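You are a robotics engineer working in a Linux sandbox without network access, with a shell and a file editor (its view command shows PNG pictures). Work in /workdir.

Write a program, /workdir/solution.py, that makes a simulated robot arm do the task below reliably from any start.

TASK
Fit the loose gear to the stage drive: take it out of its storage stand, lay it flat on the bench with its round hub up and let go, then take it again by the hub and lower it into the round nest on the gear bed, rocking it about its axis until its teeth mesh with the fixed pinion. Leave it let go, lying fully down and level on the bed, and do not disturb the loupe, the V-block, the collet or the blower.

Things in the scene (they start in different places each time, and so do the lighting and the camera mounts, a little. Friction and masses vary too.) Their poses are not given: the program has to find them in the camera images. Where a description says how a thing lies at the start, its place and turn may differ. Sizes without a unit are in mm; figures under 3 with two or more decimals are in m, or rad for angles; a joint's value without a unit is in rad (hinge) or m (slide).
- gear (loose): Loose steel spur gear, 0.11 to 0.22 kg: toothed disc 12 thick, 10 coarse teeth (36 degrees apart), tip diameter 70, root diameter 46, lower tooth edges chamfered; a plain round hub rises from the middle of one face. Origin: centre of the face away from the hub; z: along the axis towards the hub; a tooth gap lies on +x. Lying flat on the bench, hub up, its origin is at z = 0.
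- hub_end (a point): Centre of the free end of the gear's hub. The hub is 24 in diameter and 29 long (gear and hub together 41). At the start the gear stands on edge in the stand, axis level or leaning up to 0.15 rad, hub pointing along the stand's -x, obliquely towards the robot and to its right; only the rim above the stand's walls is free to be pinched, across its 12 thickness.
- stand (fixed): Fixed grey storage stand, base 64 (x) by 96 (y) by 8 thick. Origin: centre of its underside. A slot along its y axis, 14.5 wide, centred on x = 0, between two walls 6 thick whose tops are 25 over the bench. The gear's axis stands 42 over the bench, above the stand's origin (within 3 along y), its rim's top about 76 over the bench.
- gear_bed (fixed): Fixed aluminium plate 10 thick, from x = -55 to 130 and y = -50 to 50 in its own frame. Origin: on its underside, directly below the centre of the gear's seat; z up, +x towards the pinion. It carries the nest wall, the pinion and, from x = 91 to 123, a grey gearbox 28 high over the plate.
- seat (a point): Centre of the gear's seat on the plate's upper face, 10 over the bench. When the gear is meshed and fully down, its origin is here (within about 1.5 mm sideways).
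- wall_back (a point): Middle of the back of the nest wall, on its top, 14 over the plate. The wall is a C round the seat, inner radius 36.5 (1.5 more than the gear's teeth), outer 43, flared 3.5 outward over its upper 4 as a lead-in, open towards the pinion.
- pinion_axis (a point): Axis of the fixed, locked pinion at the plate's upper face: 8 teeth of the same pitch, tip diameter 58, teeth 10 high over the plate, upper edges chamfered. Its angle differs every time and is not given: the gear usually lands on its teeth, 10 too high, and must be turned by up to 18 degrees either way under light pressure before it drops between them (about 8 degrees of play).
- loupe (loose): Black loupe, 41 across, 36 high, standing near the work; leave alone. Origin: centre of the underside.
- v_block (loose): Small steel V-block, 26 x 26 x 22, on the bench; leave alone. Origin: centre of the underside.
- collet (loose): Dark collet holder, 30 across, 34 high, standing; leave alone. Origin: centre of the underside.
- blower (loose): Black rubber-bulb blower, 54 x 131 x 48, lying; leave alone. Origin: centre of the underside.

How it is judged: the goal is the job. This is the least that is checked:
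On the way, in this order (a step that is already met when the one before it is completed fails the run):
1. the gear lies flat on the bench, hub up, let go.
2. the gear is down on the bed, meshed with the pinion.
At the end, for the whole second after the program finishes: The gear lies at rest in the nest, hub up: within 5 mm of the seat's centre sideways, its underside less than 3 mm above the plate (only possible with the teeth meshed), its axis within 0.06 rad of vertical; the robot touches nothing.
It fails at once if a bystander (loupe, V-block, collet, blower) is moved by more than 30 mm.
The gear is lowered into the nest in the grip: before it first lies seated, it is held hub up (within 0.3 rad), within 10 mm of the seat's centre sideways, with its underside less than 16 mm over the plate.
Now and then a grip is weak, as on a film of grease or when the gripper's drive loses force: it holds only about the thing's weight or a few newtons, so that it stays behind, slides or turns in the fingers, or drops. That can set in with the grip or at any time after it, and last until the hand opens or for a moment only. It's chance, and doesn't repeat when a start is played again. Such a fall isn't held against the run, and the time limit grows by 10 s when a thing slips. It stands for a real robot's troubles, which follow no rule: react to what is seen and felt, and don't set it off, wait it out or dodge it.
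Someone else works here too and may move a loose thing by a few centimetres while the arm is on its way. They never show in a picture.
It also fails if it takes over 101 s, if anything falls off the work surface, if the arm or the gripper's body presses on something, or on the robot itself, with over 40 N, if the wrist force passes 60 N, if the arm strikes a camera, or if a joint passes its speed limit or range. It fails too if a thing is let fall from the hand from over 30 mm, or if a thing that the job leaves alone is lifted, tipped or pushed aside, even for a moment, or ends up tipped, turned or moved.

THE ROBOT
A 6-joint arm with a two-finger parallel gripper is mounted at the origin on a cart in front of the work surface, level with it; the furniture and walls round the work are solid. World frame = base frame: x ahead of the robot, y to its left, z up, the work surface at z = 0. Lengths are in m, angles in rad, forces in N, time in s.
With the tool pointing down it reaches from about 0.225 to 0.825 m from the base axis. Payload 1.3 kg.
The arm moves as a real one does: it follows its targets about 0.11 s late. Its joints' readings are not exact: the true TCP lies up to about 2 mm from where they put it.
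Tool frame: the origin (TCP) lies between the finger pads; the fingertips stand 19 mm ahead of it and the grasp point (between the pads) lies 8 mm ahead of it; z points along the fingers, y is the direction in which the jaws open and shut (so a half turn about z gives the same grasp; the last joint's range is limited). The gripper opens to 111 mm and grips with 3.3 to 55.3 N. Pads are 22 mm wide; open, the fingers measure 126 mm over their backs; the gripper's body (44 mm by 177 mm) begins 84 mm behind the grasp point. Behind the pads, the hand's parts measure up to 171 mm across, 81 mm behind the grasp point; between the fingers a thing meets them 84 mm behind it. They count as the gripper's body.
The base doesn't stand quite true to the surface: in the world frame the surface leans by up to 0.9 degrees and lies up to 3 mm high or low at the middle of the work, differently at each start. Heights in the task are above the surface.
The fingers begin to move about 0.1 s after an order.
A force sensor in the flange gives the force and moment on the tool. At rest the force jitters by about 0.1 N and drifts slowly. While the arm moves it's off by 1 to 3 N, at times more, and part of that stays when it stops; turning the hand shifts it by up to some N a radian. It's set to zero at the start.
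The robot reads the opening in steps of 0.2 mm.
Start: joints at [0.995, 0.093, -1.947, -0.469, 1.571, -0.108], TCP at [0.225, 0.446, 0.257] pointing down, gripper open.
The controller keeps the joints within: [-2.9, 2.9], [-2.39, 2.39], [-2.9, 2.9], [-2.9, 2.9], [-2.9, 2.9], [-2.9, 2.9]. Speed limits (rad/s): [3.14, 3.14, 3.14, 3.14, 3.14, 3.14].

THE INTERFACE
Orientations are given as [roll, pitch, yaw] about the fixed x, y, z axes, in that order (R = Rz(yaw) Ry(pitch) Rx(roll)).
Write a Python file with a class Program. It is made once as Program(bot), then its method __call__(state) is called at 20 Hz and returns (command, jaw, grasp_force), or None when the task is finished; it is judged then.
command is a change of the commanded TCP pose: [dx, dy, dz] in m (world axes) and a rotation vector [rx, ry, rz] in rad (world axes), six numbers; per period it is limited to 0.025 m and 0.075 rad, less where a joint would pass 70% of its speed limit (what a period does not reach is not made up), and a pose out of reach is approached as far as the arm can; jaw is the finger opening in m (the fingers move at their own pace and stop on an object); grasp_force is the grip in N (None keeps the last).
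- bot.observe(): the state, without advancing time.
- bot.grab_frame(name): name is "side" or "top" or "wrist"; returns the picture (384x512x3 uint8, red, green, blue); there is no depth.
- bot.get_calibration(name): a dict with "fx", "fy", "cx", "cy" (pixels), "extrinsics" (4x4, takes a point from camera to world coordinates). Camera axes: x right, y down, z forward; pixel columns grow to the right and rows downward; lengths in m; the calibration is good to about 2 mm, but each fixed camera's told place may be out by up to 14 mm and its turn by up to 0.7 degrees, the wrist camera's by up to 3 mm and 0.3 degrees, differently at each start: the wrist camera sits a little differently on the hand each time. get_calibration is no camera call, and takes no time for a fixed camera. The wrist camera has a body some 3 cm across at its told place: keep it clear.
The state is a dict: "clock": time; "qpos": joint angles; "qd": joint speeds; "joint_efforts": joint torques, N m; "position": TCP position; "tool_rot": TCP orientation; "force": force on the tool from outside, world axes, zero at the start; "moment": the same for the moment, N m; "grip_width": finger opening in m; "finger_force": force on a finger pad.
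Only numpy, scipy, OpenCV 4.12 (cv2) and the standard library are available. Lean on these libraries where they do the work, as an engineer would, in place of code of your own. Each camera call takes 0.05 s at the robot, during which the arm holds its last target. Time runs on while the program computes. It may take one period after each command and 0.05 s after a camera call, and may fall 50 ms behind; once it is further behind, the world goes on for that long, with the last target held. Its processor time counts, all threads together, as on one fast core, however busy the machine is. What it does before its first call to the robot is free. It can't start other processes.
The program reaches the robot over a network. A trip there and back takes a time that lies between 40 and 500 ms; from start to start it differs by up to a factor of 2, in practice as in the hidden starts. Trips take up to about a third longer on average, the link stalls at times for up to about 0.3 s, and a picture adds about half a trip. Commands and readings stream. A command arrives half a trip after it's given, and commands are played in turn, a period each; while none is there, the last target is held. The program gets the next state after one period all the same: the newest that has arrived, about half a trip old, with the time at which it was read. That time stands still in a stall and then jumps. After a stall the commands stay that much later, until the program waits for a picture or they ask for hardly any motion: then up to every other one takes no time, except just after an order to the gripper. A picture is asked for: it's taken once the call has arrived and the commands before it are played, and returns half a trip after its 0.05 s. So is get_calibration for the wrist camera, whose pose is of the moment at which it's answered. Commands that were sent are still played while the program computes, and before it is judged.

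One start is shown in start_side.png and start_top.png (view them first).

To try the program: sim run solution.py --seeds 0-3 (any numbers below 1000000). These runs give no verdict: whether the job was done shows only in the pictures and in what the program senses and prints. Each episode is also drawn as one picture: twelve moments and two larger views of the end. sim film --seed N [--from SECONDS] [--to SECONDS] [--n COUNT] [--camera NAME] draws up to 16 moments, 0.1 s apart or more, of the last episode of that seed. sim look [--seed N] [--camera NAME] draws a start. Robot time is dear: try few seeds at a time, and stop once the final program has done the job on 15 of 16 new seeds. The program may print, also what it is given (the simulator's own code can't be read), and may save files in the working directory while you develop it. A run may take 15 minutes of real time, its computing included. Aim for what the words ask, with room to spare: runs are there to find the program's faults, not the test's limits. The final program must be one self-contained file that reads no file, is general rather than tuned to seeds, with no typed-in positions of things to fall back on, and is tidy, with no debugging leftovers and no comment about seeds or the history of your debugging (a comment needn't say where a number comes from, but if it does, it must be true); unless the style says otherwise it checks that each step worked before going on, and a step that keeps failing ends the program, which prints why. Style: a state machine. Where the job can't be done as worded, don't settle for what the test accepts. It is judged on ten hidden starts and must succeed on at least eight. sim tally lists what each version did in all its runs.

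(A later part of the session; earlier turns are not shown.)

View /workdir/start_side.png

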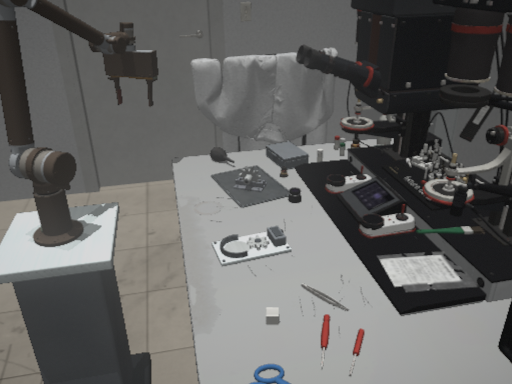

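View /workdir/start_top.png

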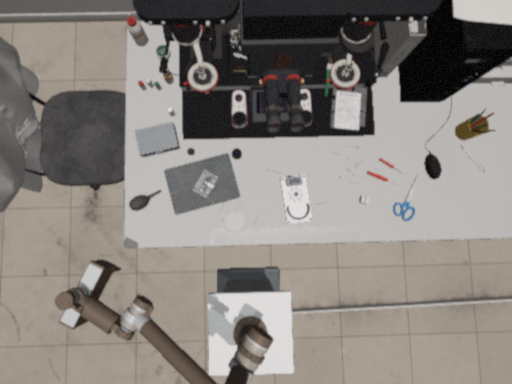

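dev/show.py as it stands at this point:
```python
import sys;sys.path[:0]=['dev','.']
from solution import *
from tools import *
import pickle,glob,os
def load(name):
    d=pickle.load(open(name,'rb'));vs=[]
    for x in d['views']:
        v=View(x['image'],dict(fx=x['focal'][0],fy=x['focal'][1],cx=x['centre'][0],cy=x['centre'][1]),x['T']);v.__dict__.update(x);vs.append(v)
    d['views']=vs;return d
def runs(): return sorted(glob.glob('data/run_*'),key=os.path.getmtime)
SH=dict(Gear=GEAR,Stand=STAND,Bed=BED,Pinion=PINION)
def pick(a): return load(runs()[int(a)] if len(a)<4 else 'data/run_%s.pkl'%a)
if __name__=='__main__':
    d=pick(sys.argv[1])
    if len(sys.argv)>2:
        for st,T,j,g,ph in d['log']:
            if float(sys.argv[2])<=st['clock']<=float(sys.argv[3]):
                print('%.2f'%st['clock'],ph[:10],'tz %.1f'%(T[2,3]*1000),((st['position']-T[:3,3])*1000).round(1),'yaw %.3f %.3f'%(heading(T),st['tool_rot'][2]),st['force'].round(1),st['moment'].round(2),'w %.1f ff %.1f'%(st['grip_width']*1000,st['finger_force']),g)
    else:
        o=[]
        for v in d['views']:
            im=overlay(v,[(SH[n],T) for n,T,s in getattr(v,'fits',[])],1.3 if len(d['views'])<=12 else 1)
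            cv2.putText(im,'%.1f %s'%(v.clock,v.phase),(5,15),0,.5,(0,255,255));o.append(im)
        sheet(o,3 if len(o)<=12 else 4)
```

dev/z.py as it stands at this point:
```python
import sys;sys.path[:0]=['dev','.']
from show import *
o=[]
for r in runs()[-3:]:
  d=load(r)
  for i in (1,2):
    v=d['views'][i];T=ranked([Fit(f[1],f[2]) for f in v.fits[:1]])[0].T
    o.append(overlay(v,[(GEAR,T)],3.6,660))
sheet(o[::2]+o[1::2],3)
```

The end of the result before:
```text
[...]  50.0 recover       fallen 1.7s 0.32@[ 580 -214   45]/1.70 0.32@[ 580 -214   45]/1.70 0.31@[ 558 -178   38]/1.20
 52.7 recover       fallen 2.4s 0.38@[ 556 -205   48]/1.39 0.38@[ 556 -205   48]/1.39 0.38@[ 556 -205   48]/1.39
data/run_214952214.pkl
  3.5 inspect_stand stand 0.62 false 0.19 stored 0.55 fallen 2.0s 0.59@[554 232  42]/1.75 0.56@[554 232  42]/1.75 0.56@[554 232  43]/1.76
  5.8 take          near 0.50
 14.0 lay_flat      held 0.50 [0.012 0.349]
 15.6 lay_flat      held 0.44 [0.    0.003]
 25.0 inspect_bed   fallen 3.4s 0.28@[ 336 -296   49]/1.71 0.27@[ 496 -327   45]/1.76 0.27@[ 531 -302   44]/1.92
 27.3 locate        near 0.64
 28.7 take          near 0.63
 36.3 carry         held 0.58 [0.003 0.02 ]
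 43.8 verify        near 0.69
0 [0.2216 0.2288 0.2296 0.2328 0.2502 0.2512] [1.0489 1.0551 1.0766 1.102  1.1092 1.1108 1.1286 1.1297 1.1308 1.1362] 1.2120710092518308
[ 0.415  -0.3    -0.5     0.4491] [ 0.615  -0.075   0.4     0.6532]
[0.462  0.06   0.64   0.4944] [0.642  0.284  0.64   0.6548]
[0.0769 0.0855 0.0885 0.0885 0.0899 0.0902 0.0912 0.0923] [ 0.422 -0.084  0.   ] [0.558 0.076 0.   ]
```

```bash
cd /workdir; cat > dev/z.py <<'E'
import sys;sys.path[:0]=['dev','.']
from show import *
p=pickle.load(open(glob.glob('data/p1_*')[0],'rb'))[1]
t,s=[View(x[1],x[2],x[2]['extrinsics']) for x in p[:2]]
a=(255*(t.image[...,::-1]/255)**.5).astype('u1');b=(255*(s.image[...,::-1]/255)**.5).astype('u1')
A=cv2.resize(a[60:180,220:340],None,fx=6,fy=6,interpolation=2);B=cv2.resize(b[0:120,270:390],None,fx=6,fy=6,interpolation=2)
for x in (.6,.65,.7,.75):
  for z in (.35,.4,.45,.5):
    for im,v,o in((A,t,(220,60)),(B,s,(270,0))):
      u=((v.project(np.array([x,-.1,z]))-o+.5)*6).astype(int);cv2.circle(im,tuple(u.tolist()),3,(0,255,255),-1)
      if im is B or z==.4: cv2.putText(im,'%.2f,%.2f'%(x,z),tuple(u.tolist()),0,.4,(0,255,0))
sheet([A,B],2)
E
python3 dev/z.py
```

View /workdir/data/m.png

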